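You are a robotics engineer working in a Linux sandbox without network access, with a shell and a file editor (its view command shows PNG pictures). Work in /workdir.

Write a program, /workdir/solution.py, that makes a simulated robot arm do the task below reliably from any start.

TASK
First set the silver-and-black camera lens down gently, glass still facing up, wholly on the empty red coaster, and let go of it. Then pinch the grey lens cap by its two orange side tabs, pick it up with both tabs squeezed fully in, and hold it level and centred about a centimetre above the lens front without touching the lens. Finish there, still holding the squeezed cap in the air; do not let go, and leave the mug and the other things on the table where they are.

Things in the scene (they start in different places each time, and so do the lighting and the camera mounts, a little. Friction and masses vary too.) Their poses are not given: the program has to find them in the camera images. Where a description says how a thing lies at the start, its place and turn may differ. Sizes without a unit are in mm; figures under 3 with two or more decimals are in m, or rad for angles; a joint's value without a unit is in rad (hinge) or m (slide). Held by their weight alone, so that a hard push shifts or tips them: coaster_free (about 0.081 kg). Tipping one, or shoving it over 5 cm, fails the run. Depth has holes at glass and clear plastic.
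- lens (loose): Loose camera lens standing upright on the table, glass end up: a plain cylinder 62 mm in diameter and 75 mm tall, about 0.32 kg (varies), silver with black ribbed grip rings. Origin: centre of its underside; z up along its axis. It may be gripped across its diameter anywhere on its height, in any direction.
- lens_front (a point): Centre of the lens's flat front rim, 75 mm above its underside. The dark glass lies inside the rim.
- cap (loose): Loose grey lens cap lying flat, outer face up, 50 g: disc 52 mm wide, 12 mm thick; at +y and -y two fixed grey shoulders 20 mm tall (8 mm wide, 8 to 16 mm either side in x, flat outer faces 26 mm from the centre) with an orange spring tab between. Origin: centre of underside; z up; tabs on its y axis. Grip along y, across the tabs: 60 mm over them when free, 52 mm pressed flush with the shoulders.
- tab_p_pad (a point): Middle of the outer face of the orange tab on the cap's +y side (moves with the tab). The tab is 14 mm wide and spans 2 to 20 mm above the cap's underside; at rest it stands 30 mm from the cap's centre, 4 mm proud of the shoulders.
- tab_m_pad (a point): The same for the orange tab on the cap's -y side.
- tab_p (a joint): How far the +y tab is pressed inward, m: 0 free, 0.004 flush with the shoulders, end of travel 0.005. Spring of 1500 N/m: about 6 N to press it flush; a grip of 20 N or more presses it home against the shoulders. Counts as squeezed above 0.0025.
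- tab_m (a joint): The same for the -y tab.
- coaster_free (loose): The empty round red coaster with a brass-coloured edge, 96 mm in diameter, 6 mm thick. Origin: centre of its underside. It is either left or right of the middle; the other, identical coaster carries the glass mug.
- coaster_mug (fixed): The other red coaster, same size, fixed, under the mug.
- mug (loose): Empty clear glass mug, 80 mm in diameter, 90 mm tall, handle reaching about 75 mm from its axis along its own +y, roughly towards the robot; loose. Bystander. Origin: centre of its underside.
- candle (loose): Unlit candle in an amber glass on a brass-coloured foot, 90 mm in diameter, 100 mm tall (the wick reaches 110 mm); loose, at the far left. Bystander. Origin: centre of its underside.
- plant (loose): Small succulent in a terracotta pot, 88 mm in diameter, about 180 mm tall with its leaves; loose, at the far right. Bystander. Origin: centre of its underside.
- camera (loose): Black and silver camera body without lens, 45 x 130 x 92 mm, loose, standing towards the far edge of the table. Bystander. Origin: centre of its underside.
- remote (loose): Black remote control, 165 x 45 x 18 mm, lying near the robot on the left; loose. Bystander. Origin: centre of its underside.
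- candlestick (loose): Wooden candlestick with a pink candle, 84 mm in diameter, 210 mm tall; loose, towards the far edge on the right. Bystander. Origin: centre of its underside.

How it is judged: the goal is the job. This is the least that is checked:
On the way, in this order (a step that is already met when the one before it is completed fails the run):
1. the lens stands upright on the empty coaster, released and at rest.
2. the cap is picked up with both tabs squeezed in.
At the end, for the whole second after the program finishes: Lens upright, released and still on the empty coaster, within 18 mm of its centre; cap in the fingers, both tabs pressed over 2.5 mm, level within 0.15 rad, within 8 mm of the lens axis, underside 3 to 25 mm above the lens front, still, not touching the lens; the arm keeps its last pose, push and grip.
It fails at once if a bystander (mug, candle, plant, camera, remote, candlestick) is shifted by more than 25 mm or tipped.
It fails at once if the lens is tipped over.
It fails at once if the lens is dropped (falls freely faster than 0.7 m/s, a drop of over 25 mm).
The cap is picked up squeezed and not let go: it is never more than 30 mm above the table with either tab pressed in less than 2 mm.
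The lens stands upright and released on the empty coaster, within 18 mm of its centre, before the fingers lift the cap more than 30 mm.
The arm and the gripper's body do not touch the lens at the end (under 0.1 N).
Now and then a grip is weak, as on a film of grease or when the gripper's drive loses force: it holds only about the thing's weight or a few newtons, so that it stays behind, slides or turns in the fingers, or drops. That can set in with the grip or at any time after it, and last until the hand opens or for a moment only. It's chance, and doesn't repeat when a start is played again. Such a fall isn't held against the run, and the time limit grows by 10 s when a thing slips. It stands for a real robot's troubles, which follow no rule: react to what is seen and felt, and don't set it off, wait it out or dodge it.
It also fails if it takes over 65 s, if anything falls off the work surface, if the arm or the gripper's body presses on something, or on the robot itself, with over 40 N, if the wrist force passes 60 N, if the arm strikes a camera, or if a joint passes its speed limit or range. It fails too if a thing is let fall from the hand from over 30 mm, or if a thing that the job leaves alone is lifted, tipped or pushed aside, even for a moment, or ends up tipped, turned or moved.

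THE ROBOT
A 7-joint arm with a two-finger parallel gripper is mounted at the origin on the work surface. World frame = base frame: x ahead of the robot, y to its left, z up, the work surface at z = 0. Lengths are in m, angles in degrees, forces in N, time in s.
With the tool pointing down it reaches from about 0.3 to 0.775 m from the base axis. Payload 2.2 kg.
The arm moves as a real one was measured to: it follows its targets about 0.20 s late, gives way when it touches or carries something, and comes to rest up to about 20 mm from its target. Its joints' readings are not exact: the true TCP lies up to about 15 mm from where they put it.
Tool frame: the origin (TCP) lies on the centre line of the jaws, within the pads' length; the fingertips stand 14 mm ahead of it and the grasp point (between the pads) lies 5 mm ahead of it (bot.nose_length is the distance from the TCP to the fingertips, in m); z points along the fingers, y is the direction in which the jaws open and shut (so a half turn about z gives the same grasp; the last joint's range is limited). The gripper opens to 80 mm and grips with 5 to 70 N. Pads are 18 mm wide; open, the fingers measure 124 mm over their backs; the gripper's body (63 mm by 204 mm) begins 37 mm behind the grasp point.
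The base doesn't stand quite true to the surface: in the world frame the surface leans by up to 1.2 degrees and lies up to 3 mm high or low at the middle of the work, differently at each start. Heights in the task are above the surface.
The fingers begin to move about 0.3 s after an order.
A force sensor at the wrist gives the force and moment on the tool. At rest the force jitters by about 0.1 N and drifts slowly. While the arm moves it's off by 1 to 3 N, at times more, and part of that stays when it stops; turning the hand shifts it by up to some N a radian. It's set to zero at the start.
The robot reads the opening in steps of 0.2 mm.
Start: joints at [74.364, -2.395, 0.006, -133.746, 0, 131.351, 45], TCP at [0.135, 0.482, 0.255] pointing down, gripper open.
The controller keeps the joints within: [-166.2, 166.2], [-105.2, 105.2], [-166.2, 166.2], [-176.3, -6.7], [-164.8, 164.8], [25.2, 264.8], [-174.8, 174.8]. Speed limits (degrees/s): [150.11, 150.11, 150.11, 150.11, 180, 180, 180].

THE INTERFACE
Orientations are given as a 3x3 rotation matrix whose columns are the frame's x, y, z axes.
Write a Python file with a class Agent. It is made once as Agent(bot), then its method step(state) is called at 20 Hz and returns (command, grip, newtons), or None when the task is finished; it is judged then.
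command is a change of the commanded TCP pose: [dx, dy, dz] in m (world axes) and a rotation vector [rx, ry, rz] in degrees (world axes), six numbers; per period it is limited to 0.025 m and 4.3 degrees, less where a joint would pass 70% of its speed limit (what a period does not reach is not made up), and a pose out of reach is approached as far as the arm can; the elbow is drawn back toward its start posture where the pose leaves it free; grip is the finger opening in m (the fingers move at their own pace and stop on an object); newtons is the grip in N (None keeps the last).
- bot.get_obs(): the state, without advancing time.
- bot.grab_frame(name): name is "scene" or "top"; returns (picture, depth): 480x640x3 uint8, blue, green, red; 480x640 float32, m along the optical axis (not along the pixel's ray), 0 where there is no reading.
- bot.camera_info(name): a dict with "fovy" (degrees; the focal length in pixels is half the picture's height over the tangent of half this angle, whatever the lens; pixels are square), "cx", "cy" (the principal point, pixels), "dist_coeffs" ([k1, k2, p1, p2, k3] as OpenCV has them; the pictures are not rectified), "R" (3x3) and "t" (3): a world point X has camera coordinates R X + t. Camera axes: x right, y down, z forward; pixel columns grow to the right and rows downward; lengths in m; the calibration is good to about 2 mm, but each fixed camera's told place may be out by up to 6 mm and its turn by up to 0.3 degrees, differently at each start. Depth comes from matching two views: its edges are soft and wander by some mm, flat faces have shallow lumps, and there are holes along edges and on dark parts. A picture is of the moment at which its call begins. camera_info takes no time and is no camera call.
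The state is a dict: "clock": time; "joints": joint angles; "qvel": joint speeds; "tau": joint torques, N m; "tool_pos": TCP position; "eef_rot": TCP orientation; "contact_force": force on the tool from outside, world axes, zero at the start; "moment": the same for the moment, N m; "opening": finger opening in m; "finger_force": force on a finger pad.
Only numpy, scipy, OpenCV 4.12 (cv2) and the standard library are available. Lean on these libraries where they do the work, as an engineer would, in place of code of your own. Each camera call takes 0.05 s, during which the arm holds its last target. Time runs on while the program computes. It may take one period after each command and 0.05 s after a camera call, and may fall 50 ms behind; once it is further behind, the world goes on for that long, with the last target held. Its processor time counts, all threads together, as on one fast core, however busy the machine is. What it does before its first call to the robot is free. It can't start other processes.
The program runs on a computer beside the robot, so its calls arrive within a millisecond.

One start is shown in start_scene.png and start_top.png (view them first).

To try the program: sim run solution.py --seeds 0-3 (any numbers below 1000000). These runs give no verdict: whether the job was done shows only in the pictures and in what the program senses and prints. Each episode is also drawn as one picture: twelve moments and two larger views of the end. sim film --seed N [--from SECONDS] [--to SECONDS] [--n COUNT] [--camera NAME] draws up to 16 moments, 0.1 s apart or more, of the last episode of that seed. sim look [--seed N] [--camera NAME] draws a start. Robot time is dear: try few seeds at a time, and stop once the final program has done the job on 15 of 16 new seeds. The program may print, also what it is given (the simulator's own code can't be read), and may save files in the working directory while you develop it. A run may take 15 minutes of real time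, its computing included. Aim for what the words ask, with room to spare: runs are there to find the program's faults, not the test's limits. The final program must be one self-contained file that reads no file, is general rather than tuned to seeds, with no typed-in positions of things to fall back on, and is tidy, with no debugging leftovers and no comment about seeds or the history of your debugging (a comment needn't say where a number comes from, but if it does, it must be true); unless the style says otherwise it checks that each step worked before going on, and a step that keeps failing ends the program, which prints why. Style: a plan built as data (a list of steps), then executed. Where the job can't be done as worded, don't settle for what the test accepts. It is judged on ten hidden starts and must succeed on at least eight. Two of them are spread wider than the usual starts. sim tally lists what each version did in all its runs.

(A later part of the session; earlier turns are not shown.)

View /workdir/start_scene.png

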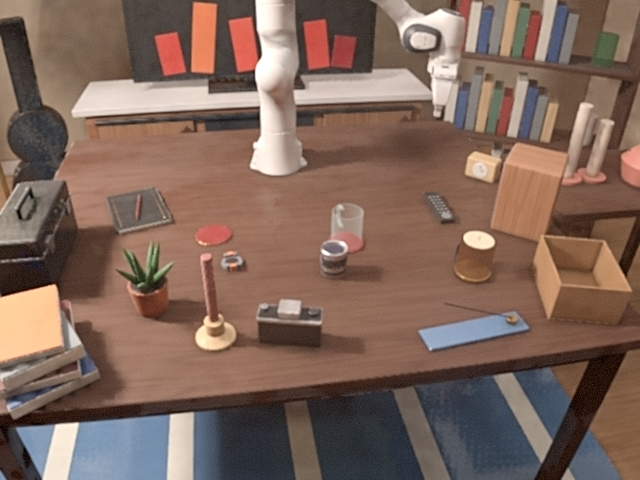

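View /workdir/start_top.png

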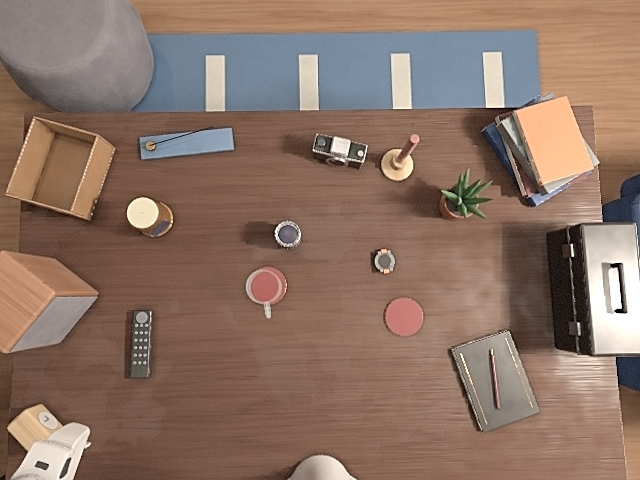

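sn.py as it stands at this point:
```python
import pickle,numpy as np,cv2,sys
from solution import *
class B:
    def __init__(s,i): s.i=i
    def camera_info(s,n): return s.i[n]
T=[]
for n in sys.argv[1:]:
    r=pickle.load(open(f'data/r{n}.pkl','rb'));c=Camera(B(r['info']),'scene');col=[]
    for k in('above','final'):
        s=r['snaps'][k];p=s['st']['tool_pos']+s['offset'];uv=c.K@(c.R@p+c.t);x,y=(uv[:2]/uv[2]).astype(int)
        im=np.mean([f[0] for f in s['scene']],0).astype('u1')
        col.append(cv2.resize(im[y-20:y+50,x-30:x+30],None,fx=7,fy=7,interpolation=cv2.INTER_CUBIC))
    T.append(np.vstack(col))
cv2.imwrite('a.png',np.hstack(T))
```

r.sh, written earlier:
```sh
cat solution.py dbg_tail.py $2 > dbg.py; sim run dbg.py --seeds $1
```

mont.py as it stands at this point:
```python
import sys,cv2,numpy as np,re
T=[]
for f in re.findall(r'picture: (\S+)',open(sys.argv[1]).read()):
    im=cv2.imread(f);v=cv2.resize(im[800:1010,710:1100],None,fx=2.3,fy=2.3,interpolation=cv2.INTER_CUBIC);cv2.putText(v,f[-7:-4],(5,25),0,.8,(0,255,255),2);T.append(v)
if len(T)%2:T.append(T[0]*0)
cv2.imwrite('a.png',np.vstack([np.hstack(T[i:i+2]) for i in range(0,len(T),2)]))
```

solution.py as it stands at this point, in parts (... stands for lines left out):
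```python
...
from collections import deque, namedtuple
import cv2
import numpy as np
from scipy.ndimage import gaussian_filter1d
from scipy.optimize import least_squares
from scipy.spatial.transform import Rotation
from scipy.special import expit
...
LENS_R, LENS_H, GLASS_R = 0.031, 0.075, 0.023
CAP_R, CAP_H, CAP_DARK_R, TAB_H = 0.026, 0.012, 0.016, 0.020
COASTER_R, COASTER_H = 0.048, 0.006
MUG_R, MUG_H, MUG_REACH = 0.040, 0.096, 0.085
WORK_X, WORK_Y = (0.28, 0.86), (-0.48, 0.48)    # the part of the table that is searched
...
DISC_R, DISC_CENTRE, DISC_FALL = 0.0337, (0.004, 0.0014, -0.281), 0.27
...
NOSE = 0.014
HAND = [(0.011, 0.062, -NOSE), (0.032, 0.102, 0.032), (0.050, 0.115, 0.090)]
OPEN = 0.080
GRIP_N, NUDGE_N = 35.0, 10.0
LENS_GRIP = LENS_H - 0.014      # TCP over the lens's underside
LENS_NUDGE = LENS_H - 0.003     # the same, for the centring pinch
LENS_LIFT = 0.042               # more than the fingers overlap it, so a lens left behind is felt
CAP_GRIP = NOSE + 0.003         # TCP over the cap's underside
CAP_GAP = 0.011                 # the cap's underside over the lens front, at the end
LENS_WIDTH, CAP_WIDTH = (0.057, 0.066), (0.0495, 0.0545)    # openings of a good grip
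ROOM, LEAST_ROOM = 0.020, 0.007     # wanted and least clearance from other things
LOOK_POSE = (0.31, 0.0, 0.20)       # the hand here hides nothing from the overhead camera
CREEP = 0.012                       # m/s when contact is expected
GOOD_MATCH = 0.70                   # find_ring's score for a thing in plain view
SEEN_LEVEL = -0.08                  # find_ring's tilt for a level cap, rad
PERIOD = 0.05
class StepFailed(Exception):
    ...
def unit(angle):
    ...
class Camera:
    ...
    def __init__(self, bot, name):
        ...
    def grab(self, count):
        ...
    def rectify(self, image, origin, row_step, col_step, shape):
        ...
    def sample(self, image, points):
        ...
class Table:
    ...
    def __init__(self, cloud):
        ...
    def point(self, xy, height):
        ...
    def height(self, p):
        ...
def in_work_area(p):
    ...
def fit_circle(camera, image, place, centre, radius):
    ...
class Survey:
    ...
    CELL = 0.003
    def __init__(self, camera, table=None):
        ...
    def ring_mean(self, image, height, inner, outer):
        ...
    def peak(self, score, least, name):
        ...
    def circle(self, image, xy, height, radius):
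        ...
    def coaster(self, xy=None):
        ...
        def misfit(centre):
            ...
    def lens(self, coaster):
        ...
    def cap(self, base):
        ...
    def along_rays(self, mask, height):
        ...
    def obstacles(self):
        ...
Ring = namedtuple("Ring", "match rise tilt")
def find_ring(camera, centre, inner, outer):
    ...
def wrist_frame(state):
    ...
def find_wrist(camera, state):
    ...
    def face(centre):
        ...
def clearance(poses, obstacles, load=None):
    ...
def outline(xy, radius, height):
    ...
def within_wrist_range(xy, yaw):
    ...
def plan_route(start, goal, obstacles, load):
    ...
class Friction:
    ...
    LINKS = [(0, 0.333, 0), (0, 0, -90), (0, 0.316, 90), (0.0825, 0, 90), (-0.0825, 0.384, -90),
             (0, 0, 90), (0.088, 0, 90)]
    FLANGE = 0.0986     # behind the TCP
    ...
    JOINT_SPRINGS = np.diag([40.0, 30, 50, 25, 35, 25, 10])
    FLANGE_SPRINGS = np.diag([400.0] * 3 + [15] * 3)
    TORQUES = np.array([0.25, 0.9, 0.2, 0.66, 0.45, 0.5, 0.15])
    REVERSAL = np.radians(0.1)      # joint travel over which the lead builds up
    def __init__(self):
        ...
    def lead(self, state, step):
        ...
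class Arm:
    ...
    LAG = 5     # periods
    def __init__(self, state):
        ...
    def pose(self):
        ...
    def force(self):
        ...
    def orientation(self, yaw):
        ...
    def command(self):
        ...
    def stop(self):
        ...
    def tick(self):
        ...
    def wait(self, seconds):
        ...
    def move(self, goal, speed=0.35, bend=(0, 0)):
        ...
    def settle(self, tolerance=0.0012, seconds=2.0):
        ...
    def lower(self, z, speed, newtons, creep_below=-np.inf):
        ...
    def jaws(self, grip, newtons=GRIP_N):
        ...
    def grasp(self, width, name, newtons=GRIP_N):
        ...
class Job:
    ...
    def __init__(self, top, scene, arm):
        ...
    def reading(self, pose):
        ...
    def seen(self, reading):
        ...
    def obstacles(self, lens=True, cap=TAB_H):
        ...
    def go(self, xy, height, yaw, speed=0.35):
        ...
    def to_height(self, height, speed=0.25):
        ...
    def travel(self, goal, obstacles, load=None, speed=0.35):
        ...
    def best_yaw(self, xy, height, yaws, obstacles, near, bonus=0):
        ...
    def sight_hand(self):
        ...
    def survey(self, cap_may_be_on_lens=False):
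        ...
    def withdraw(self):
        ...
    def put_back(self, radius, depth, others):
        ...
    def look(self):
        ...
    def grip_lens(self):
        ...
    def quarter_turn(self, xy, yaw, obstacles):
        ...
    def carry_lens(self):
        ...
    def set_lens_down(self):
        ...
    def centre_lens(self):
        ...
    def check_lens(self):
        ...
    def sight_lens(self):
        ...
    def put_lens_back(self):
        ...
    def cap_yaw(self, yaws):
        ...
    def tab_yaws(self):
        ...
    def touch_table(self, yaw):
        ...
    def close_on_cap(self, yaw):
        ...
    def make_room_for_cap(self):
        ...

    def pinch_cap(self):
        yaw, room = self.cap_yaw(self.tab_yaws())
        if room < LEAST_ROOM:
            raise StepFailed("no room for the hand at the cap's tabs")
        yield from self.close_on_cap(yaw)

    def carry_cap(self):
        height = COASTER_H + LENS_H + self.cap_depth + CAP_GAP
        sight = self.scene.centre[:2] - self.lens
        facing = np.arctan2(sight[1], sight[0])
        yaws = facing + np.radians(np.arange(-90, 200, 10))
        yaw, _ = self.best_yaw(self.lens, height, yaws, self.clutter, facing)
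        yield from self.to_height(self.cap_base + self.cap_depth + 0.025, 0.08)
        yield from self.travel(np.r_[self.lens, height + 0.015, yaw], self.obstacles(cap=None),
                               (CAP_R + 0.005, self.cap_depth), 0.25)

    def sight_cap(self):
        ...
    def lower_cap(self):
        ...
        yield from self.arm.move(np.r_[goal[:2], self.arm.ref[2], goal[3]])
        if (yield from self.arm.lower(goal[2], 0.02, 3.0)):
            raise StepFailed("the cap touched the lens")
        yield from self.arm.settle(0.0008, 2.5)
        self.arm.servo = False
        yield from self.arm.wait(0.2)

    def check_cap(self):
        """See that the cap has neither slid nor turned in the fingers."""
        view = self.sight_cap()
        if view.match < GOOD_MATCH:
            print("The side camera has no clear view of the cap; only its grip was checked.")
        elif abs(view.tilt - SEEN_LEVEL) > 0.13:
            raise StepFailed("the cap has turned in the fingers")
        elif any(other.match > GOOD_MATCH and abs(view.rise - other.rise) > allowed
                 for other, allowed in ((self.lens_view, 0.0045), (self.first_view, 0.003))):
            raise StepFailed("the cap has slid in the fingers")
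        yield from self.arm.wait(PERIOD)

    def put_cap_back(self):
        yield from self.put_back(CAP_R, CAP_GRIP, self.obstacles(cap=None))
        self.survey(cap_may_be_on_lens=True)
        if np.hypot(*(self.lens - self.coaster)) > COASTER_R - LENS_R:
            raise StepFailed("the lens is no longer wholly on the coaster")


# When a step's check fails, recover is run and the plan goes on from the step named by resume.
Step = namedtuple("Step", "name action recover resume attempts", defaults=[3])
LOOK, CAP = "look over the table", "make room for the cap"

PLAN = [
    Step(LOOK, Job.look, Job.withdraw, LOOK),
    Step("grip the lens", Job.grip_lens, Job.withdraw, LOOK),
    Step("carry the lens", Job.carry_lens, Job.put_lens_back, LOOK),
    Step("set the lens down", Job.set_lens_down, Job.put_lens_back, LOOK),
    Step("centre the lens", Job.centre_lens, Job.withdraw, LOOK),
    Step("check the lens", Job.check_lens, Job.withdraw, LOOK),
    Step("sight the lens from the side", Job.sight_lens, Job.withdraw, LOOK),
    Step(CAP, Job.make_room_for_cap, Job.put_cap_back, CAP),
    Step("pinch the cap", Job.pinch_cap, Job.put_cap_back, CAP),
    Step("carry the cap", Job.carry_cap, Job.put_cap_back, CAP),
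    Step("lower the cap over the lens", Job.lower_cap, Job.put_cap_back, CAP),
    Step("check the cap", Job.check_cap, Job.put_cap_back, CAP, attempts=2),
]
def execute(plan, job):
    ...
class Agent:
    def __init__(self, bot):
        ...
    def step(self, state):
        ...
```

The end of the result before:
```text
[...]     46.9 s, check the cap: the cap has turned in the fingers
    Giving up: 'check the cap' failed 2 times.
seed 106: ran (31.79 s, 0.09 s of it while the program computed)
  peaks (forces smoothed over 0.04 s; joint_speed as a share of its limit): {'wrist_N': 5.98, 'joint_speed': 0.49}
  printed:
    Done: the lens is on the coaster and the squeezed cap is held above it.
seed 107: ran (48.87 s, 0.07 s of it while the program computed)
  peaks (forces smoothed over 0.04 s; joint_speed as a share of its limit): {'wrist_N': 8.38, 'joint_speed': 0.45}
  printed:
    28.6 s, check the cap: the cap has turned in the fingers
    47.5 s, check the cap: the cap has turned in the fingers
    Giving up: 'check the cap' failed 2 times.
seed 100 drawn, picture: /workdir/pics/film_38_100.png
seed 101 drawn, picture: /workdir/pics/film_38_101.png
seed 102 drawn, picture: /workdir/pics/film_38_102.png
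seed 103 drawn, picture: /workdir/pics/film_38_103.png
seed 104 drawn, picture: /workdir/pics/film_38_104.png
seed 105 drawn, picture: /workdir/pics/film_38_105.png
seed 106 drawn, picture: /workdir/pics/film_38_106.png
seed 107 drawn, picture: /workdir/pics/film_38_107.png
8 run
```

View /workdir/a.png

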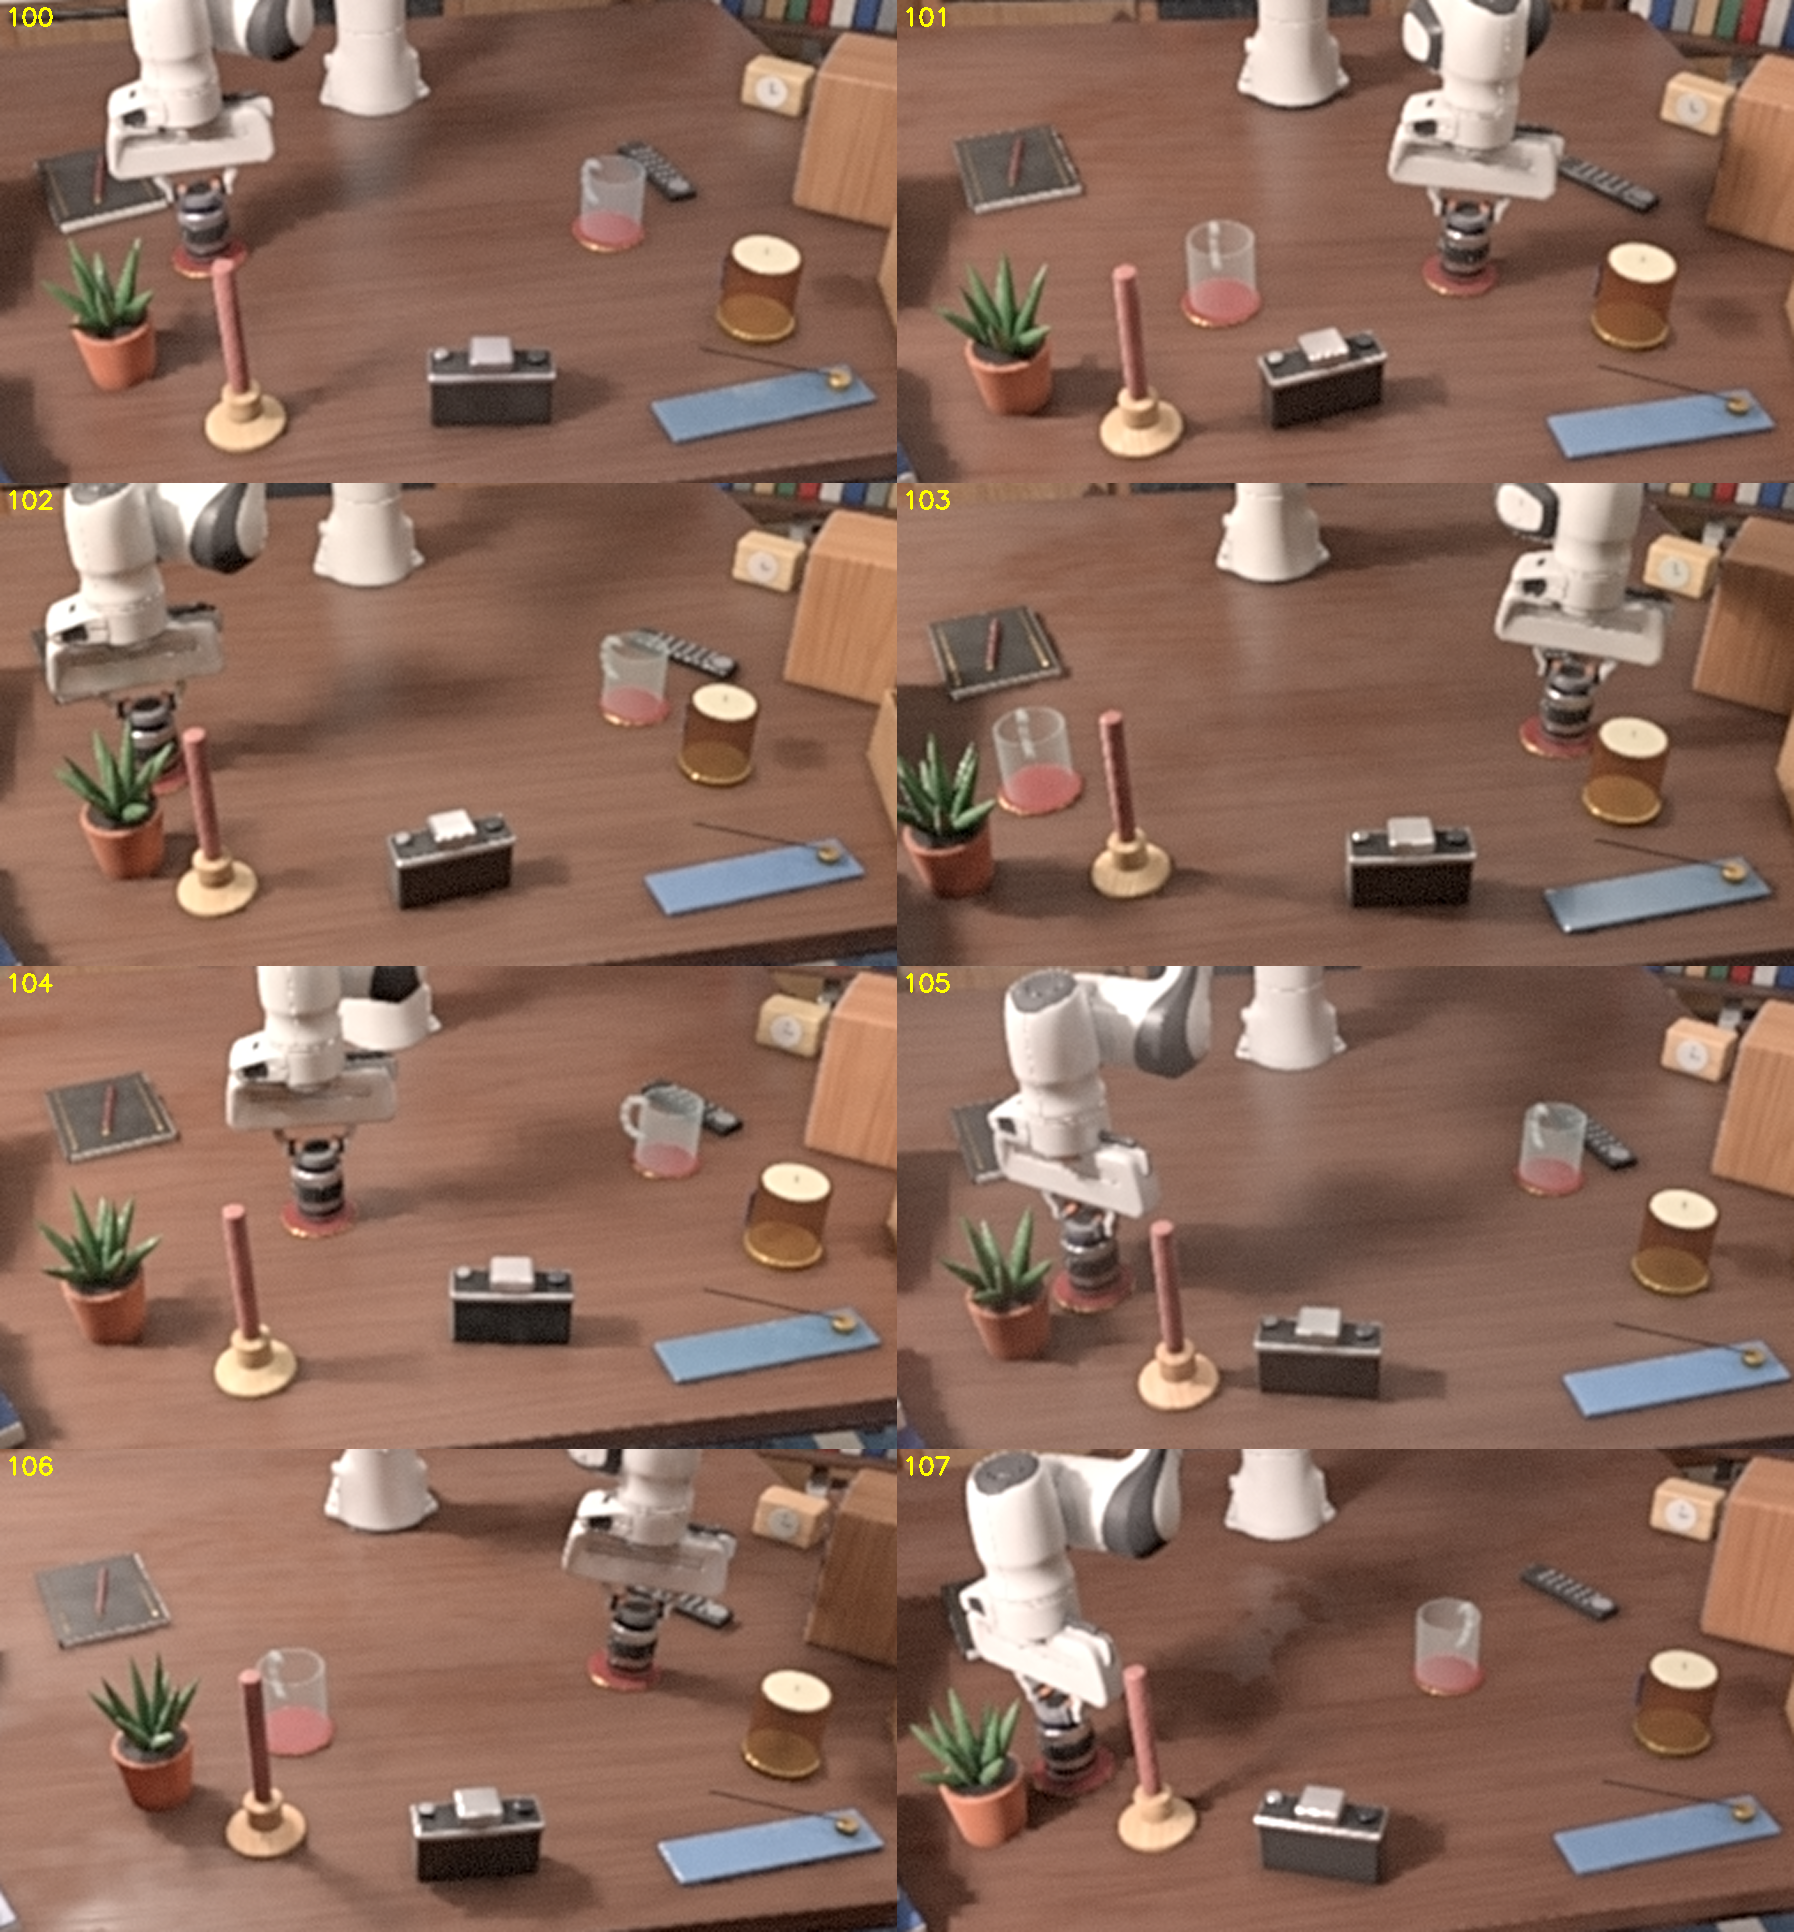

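```bash
cd /workdir; echo "PLAN[-1]=PLAN[-1]._replace(attempts=1)" > one.py; bash r.sh 101 one.py | tee o.txt; python3 sn.py $(awk '/ rec /{print $2}' o.txt)
```

View /workdir/a.png

```text
seed 101: ran (31.62 s, 0.07 s of it while the program computed)
  peaks (forces smoothed over 0.04 s; joint_speed as a share of its limit): {'wrist_N': 4.72, 'joint_speed': 0.52}
  printed:
      0.1 look over the tabl at [134.1 479.2 272.3  74.4] off [0. 0. 0.] w 80.5 ff 0 F [-0.   0.1 -0. ] lens [668.   -5.4] coaster [562.  172.6] cap [528.1  60.7] 59
      6.8 grip the lens      at [668.3  -5.5  60.2   9.9] off [ -6.1   1.6 -10.6] w 61.1 ff 35 F [ 0.  -0.1  2.4] 
     18.8 check the lens     at [307.1   2.4 199.7 -46.1] off [-5.8 -0.9 -9.2] w 80.0 ff 0 F [ 2.2 -2.1  0.4] lens [563.3 173. ] coaster [563.3 173. ] cap [528.2  60.6] 58 DISC [   3.     1.7 -281. ]
          ring 0.73 2.2 -0.05
     25.6 pinch the cap      at [528.9  60.7  16.7  58.5] off [ -6.    1.1 -11.6] w 51.9 ff 35 F [0.4 0.2 0.1]  DISC [   3.     1.7 -282.6]
          ring 0.86 0.9 -0.07
          ring 0.87 8.2 -0.35
    30.2 s, check the cap: the cap has turned in the fingers
    Giving up: 'check the cap' failed 1 times.
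    rec 10875
seed 101 drawn, picture: /workdir/pics/film_39_101.png
1 run
```

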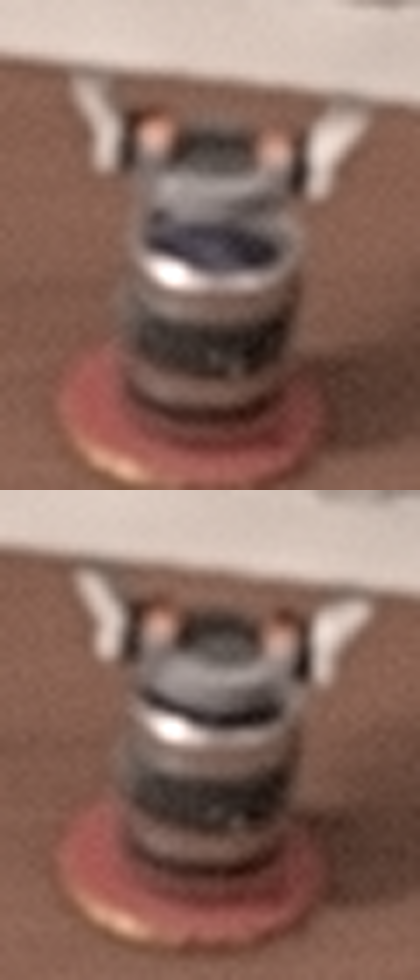

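```bash
cd /workdir; cat > e1.py <<'E'
exec(open('ed.py').read())
between("    def check_cap(","    def put_cap_back(",'''    def check_cap(self):
        """See that the cap has neither turned nor slid in the fingers.

        A shadow can fake a tilt in one view, and a tab hides the cap's face from a slant.
        """
        views = [view for view in (self.first_view, self.sight_cap()) if view.match > GOOD_MATCH
                 and abs(self.arm.ref[3] - self.facing_yaw()) < np.radians(15)]
        level = [view for view in views if abs(view.tilt - SEEN_LEVEL) < 0.13]
        if level:
            on_lens = self.lens_view.rise if self.lens_view.match > GOOD_MATCH else level[0].rise
            if abs(level[-1].rise - on_lens) > 0.0045 or abs(level[-1].rise - level[0].rise) > 0.003:
                raise StepFailed("the cap has slid in the fingers")
        elif len(views) == 2 and abs(views[0].rise - views[1].rise) < 0.002:
            raise StepFailed("the cap has turned in the fingers")
        else:
            print("The side camera has no clear view of the cap; only its grip was checked.")
        yield from self.arm.wait(PERIOD)

''')
rep('''    def carry_cap(self):
''','''    def facing_yaw(self):
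        """The yaw at which the side camera sees between the fingers, over the lens."""
        sight = self.scene.centre[:2] - self.lens
        return np.arctan2(sight[1], sight[0])

    def carry_cap(self):
''')
rep('''        sight = self.scene.centre[:2] - self.lens
        facing = np.arctan2(sight[1], sight[0])
''','''        facing = self.facing_yaw()
''')
s=s.replace("on_lens = self.lens_view","expected = self.lens_view").replace(".rise - on_lens)",".rise - expected)")
save()
E
python3 e1.py; sim run solution.py --seeds 200-207 | tee o1.txt | grep -v drawn; python3 mont.py o1.txt
```

View /workdir/a.png

```text
seed 200: ran (32.82 s, 0.07 s of it while the program computed)
  peaks (forces smoothed over 0.04 s; joint_speed as a share of its limit): {'wrist_N': 6.44, 'joint_speed': 0.42}
  printed:
    Done: the lens is on the coaster and the squeezed cap is held above it.
seed 201: ran (28.05 s, 0.1 s of it while the program computed)
  peaks (forces smoothed over 0.04 s; joint_speed as a share of its limit): {'wrist_N': 7.5, 'joint_speed': 0.43}
  printed:
    Done: the lens is on the coaster and the squeezed cap is held above it.
seed 202: ran (31.62 s, 0.07 s of it while the program computed)
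  peaks (forces smoothed over 0.04 s; joint_speed as a share of its limit): {'wrist_N': 5.71, 'joint_speed': 0.66}
  printed:
    Done: the lens is on the coaster and the squeezed cap is held above it.
seed 203: ran (31.75 s, 0.05 s of it while the program computed)
  peaks (forces smoothed over 0.04 s; joint_speed as a share of its limit): {'wrist_N': 6.79, 'joint_speed': 0.47}
  printed:
    Done: the lens is on the coaster and the squeezed cap is held above it.
seed 204: ran (32.82 s, 0.07 s of it while the program computed)
  peaks (forces smoothed over 0.04 s; joint_speed as a share of its limit): {'wrist_N': 8.06, 'joint_speed': 0.5}
  printed:
    Done: the lens is on the coaster and the squeezed cap is held above it.
seed 205: ran (45.81 s, 0.06 s of it while the program computed)
  peaks (forces smoothed over 0.04 s; joint_speed as a share of its limit): {'wrist_N': 4.41, 'joint_speed': 0.48}
  printed:
    28.3 s, carry the cap: the grip gave way (opening 55.8 mm)
    The side camera has no clear view of the cap; only its grip was checked.
    Done: the lens is on the coaster and the squeezed cap is held above it.
seed 206: ran (32.02 s, 0.07 s of it while the program computed)
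  peaks (forces smoothed over 0.04 s; joint_speed as a share of its limit): {'wrist_N': 5.6, 'joint_speed': 0.51}
  printed:
    Done: the lens is on the coaster and the squeezed cap is held above it.
seed 207: ran (31.77 s, 0.07 s of it while the program computed)
  peaks (forces smoothed over 0.04 s; joint_speed as a share of its limit): {'wrist_N': 4.59, 'joint_speed': 0.47}
  printed:
    Done: the lens is on the coaster and the squeezed cap is held above it.
8 run
```

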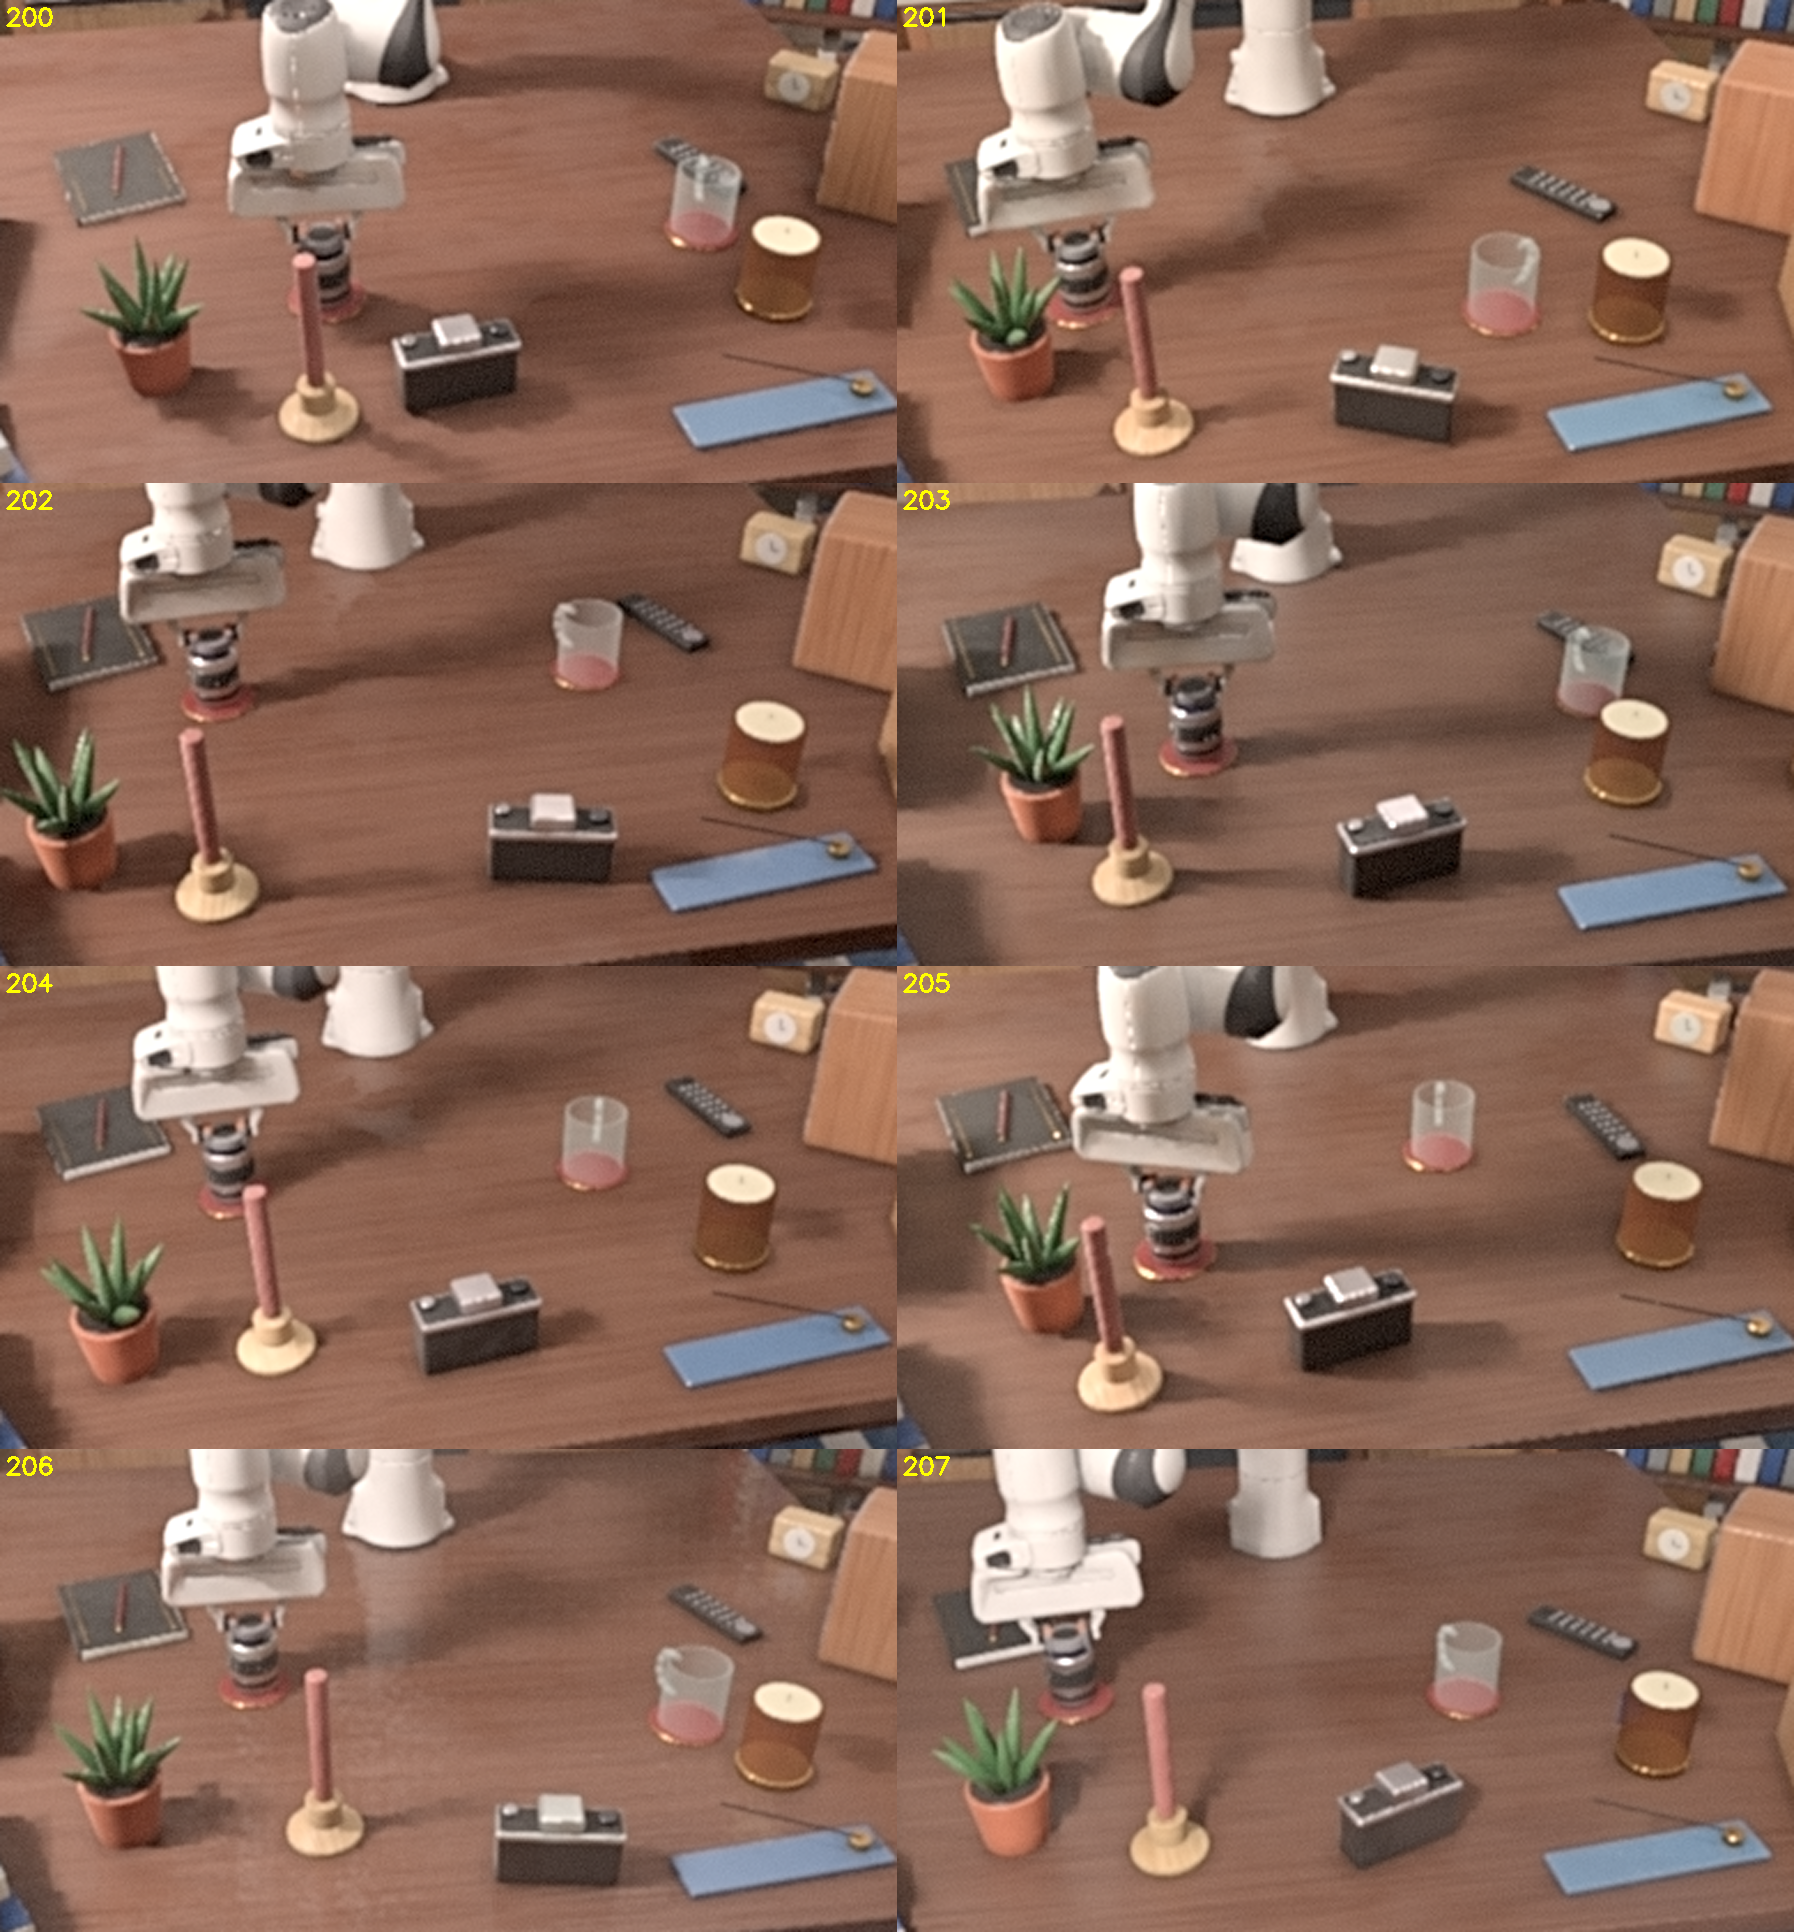

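```bash
cd /workdir; sim film --seed 205 --from 27.5 --to 35 --n 12 --camera scene; sim run solution.py --seeds 208-215 | tee o2.txt | grep -v drawn; python3 mont.py o2.txt
```

View /workdir/a.png

```text
picture: /workdir/pics/part_0_205.png
seed 208: ran (35.37 s, 0.07 s of it while the program computed)
  peaks (forces smoothed over 0.04 s; joint_speed as a share of its limit): {'wrist_N': 7.04, 'joint_speed': 0.44}
  printed:
    Done: the lens is on the coaster and the squeezed cap is held above it.
seed 209: ran (31.87 s, 0.07 s of it while the program computed)
  peaks (forces smoothed over 0.04 s; joint_speed as a share of its limit): {'wrist_N': 7.32, 'joint_speed': 0.46}
  printed:
    The side camera has no clear view of the cap; only its grip was checked.
    Done: the lens is on the coaster and the squeezed cap is held above it.
seed 210: ran (30.87 s, 0.07 s of it while the program computed)
  peaks (forces smoothed over 0.04 s; joint_speed as a share of its limit): {'wrist_N': 5.53, 'joint_speed': 0.43}
  printed:
    Done: the lens is on the coaster and the squeezed cap is held above it.
seed 211: ran (35.33 s, 0.07 s of it while the program computed)
  peaks (forces smoothed over 0.04 s; joint_speed as a share of its limit): {'wrist_N': 6.52, 'joint_speed': 0.5}
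  printed:
    Done: the lens is on the coaster and the squeezed cap is held above it.
seed 212: ran (42.51 s, 0.06 s of it while the program computed)
  peaks (forces smoothed over 0.04 s; joint_speed as a share of its limit): {'wrist_N': 7.55, 'joint_speed': 0.46}
  printed:
    Done: the lens is on the coaster and the squeezed cap is held above it.
seed 213: ran (34.57 s, 0.07 s of it while the program computed)
  peaks (forces smoothed over 0.04 s; joint_speed as a share of its limit): {'wrist_N': 6.98, 'joint_speed': 0.52}
  printed:
    Done: the lens is on the coaster and the squeezed cap is held above it.
seed 214: ran (48.2 s, 0.05 s of it while the program computed)
  peaks (forces smoothed over 0.04 s; joint_speed as a share of its limit): {'wrist_N': 7.44, 'joint_speed': 0.53}
  printed:
    29.4 s, check the cap: the cap has slid in the fingers
    46.8 s, check the cap: the cap has slid in the fingers
    Giving up: 'check the cap' failed 2 times.
seed 215: ran (32.79 s, 0.09 s of it while the program computed)
  peaks (forces smoothed over 0.04 s; joint_speed as a share of its limit): {'wrist_N': 7.14, 'joint_speed': 0.51}
  printed:
    The side camera has no clear view of the cap; only its grip was checked.
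    Done: the lens is on the coaster and the squeezed cap is held above it.
8 run
```

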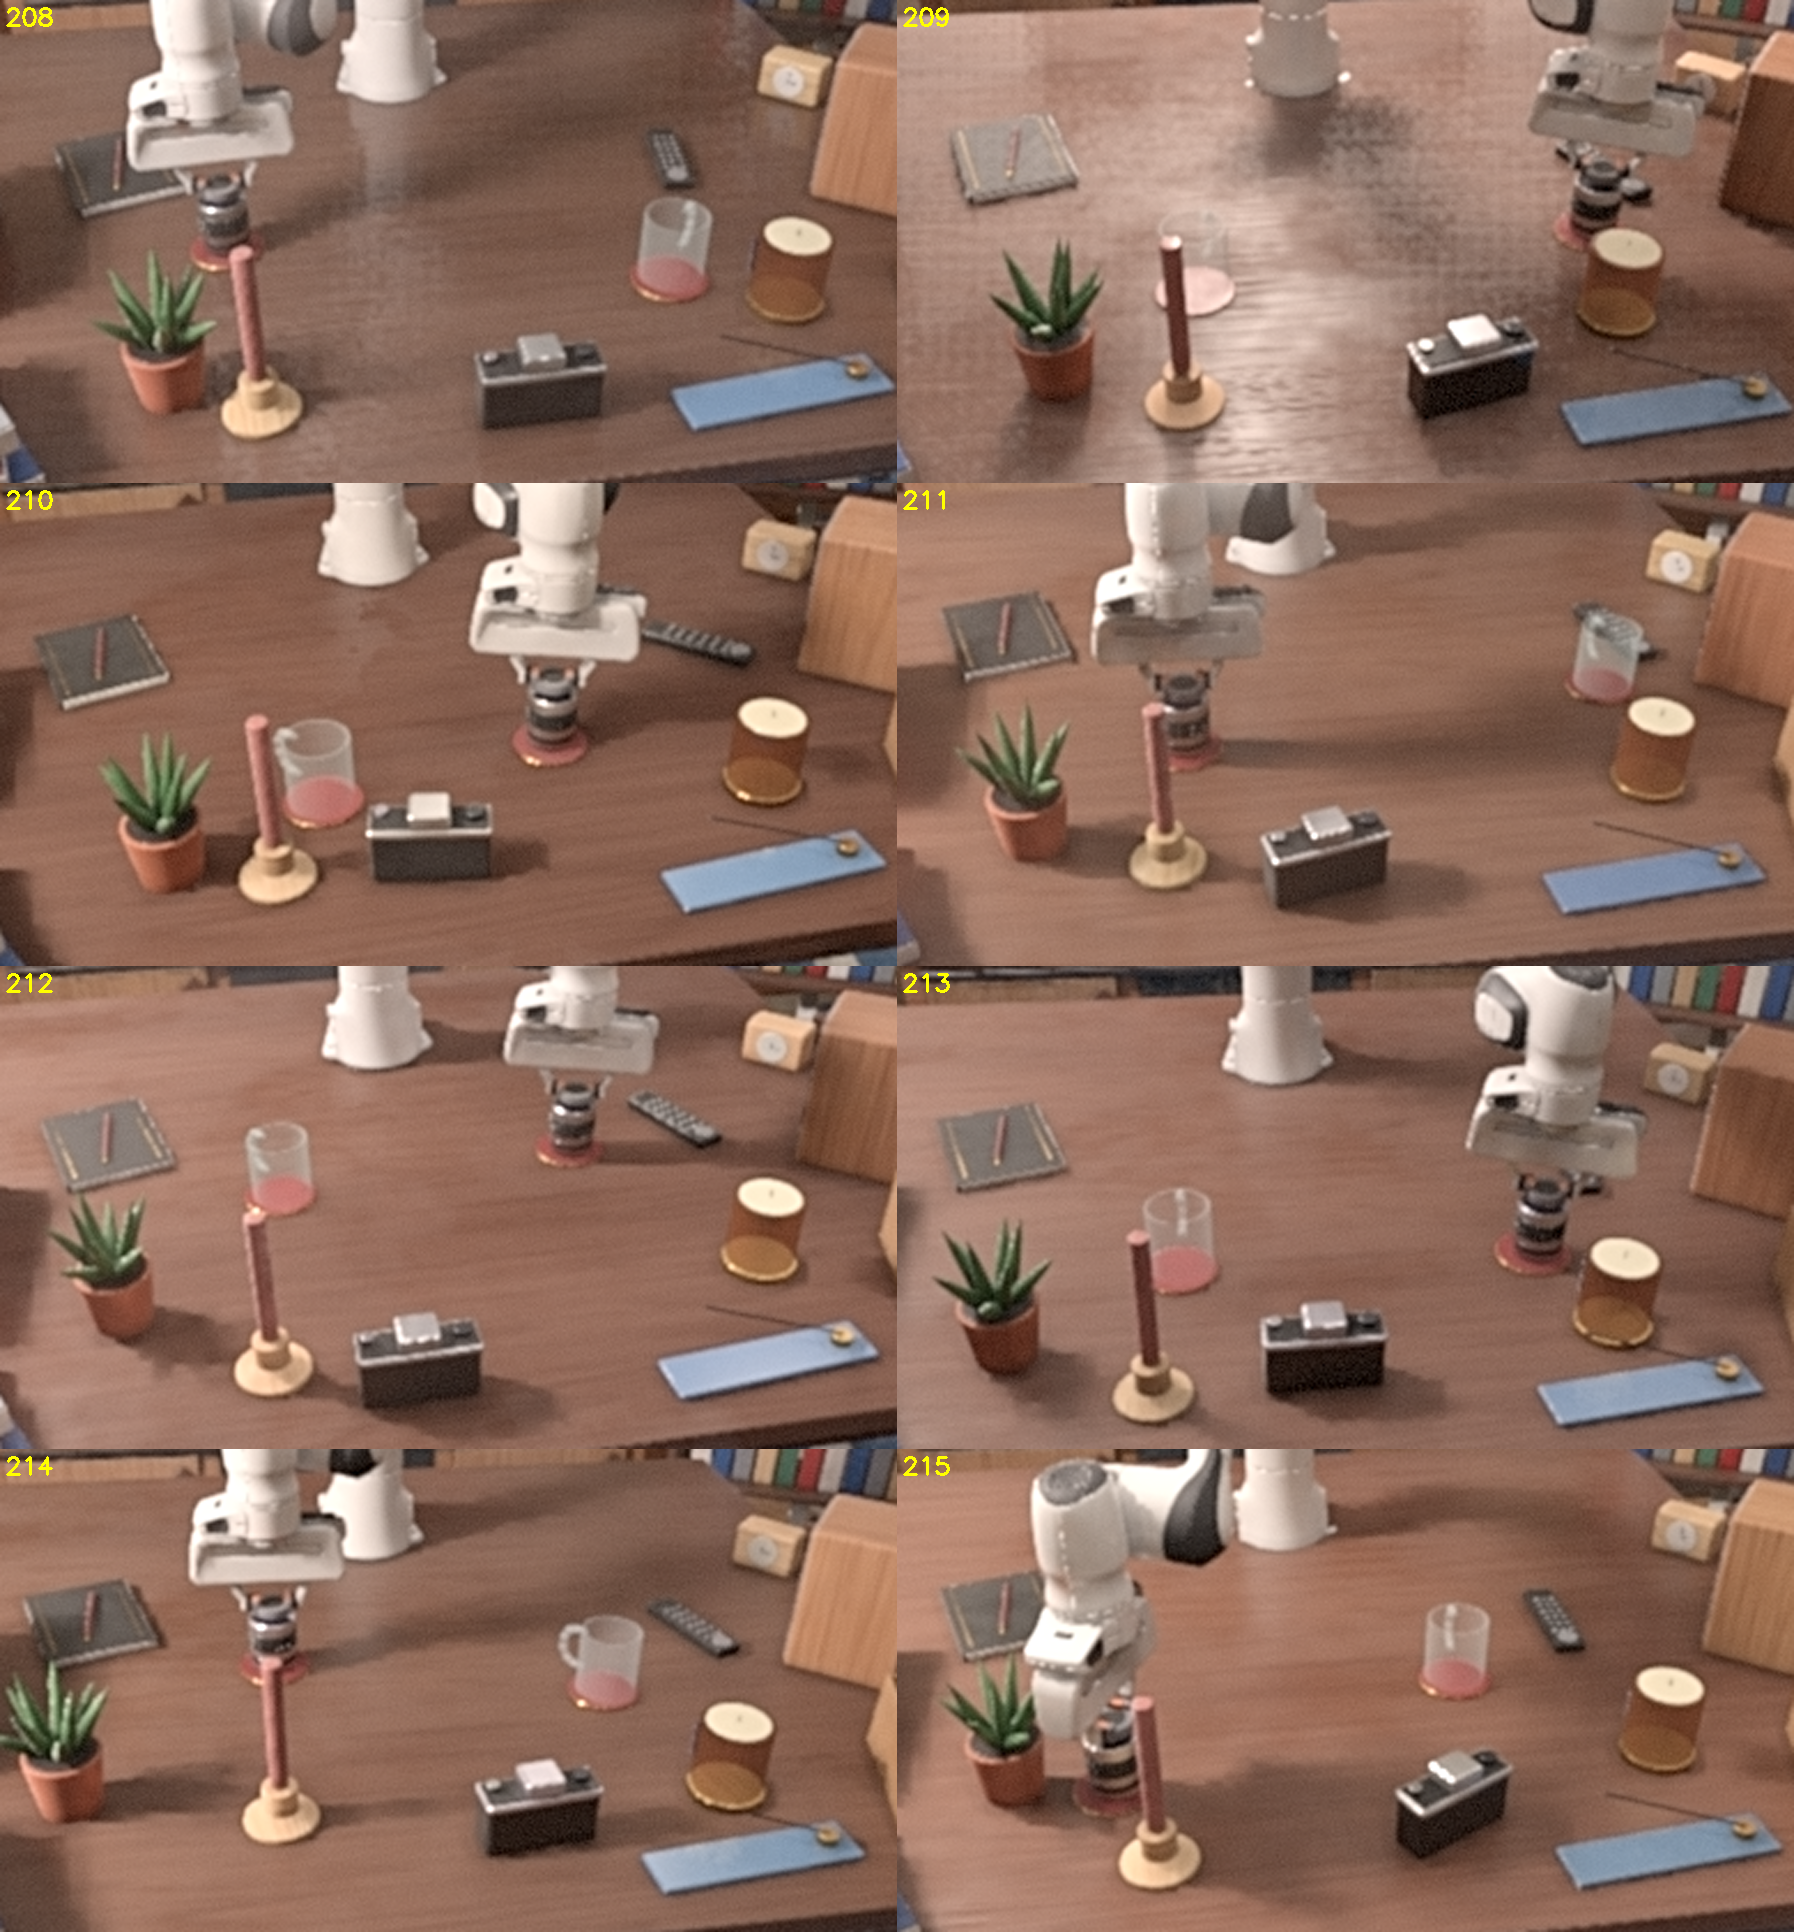

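View /workdir/pics/part_0_205.png

```bash
cd /workdir; python3 - <<'E'
import cv2,re
f=[x for x in re.findall(r'picture: (\S+)',open('o2.txt').read()) if '214' in x][0]
im=cv2.imread(f);cv2.imwrite('b.png',cv2.resize(im[845:915,795:865],None,fx=10,fy=10,interpolation=cv2.INTER_CUBIC))
E
sim tally | tail -8
```

View /workdir/b.png

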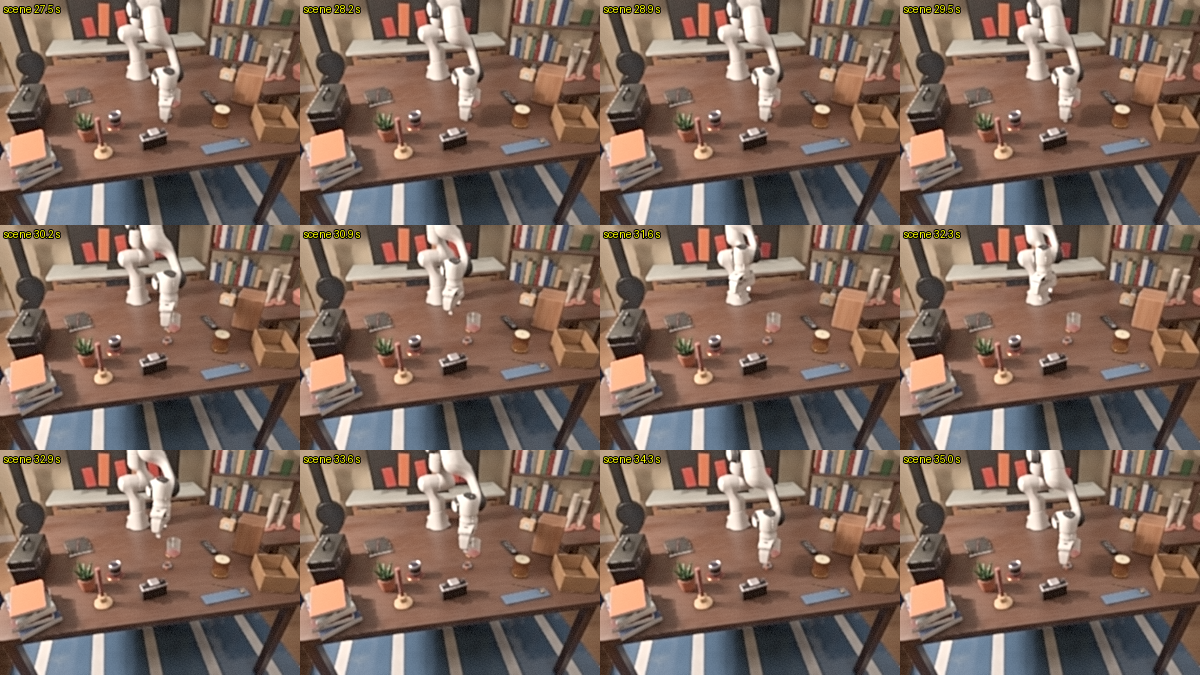

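```text
version 8, dbg.py: 6 runs, on seeds 10-15; peak wrist force 6 N, highest fall 0 mm, largest shift of a thing to be left alone 0 mm
version 9, dbg.py: 1 runs, on seeds 13; peak wrist force 6 N, highest fall 24 mm, largest shift of a thing to be left alone 0 mm
version 10, dbg.py: 1 runs, on seeds 14; peak wrist force 6 N, highest fall 5 mm, largest shift of a thing to be left alone 0 mm
version 11, dbg.py: 1 runs, on seeds 12; peak wrist force 5 N, highest fall 70 mm, largest shift of a thing to be left alone 0 mm
version 12, dbg.py: 1 runs, on seeds 14; peak wrist force 5 N, highest fall 5 mm, largest shift of a thing to be left alone 0 mm
version 13, solution.py: 8 runs, on seeds 100-107; peak wrist force 8 N, highest fall 0 mm, largest shift of a thing to be left alone 0 mm
version 14, dbg.py: 1 runs, on seeds 101; peak wrist force 5 N, highest fall 0 mm, largest shift of a thing to be left alone 0 mm
version 15, solution.py as it stands: 16 runs, on seeds 200-215; peak wrist force 8 N, highest fall 0 mm, largest shift of a thing to be left alone 0 mm
```

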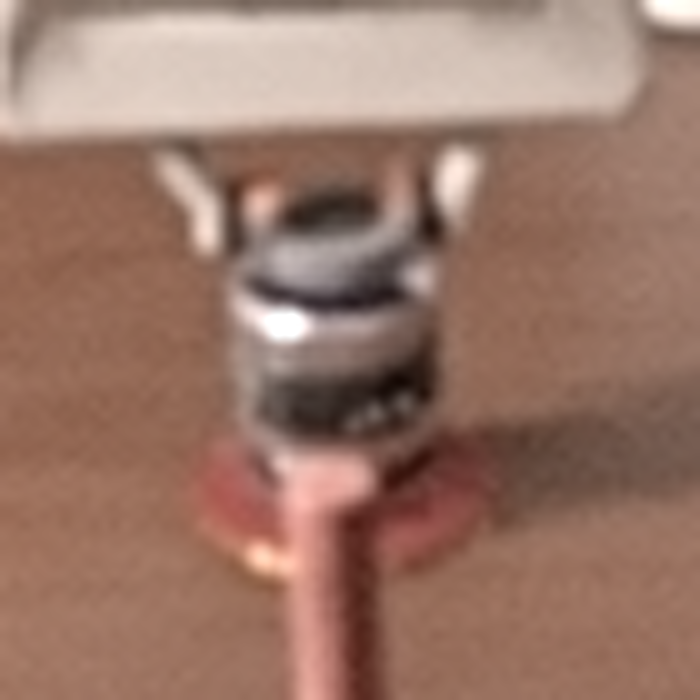

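```bash
cd /workdir; sim tally | head -12; grep -nE "seed|snap|pickle|open\(" solution.py; rm -rf __pycache__ old.py dbg.py; mkdir -p dev; mv $(ls *.py *.sh *.txt *.pkl a.png b.png top.png scene.png | grep -v '^solution.py$') data dev/; ls
```

```text
versions 1-3: 12 runs
version 4, ex3.py: 1 runs, on seeds 3; peak wrist force 1 N, highest fall 0 mm, largest shift of a thing to be left alone 0 mm
version 5, dbg.py: 1 runs, on seeds 2; peak wrist force 10 N, highest fall 0 mm, largest shift of a thing to be left alone 0 mm
version 6, dbg.py: 2 runs, on seeds 0-1; peak wrist force 8 N, highest fall 22 mm, largest shift of a thing to be left alone 0 mm
version 7, dbg.py: 4 runs, on seeds 3-6; peak wrist force 10 N, highest fall 0 mm, largest shift of a thing to be left alone 0 mm
version 8, dbg.py: 6 runs, on seeds 10-15; peak wrist force 6 N, highest fall 0 mm, largest shift of a thing to be left alone 0 mm
version 9, dbg.py: 1 runs, on seeds 13; peak wrist force 6 N, highest fall 24 mm, largest shift of a thing to be left alone 0 mm
version 10, dbg.py: 1 runs, on seeds 14; peak wrist force 6 N, highest fall 5 mm, largest shift of a thing to be left alone 0 mm
version 11, dbg.py: 1 runs, on seeds 12; peak wrist force 5 N, highest fall 70 mm, largest shift of a thing to be left alone 0 mm
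version 12, dbg.py: 1 runs, on seeds 14; peak wrist force 5 N, highest fall 5 mm, largest shift of a thing to be left alone 0 mm
version 13, solution.py: 8 runs, on seeds 100-107; peak wrist force 8 N, highest fall 0 mm, largest shift of a thing to be left alone 0 mm
version 14, dbg.py: 1 runs, on seeds 101; peak wrist force 5 N, highest fall 0 mm, largest shift of a thing to be left alone 0 mm
dev
pics
solution.py
start_scene.png
start_top.png
```

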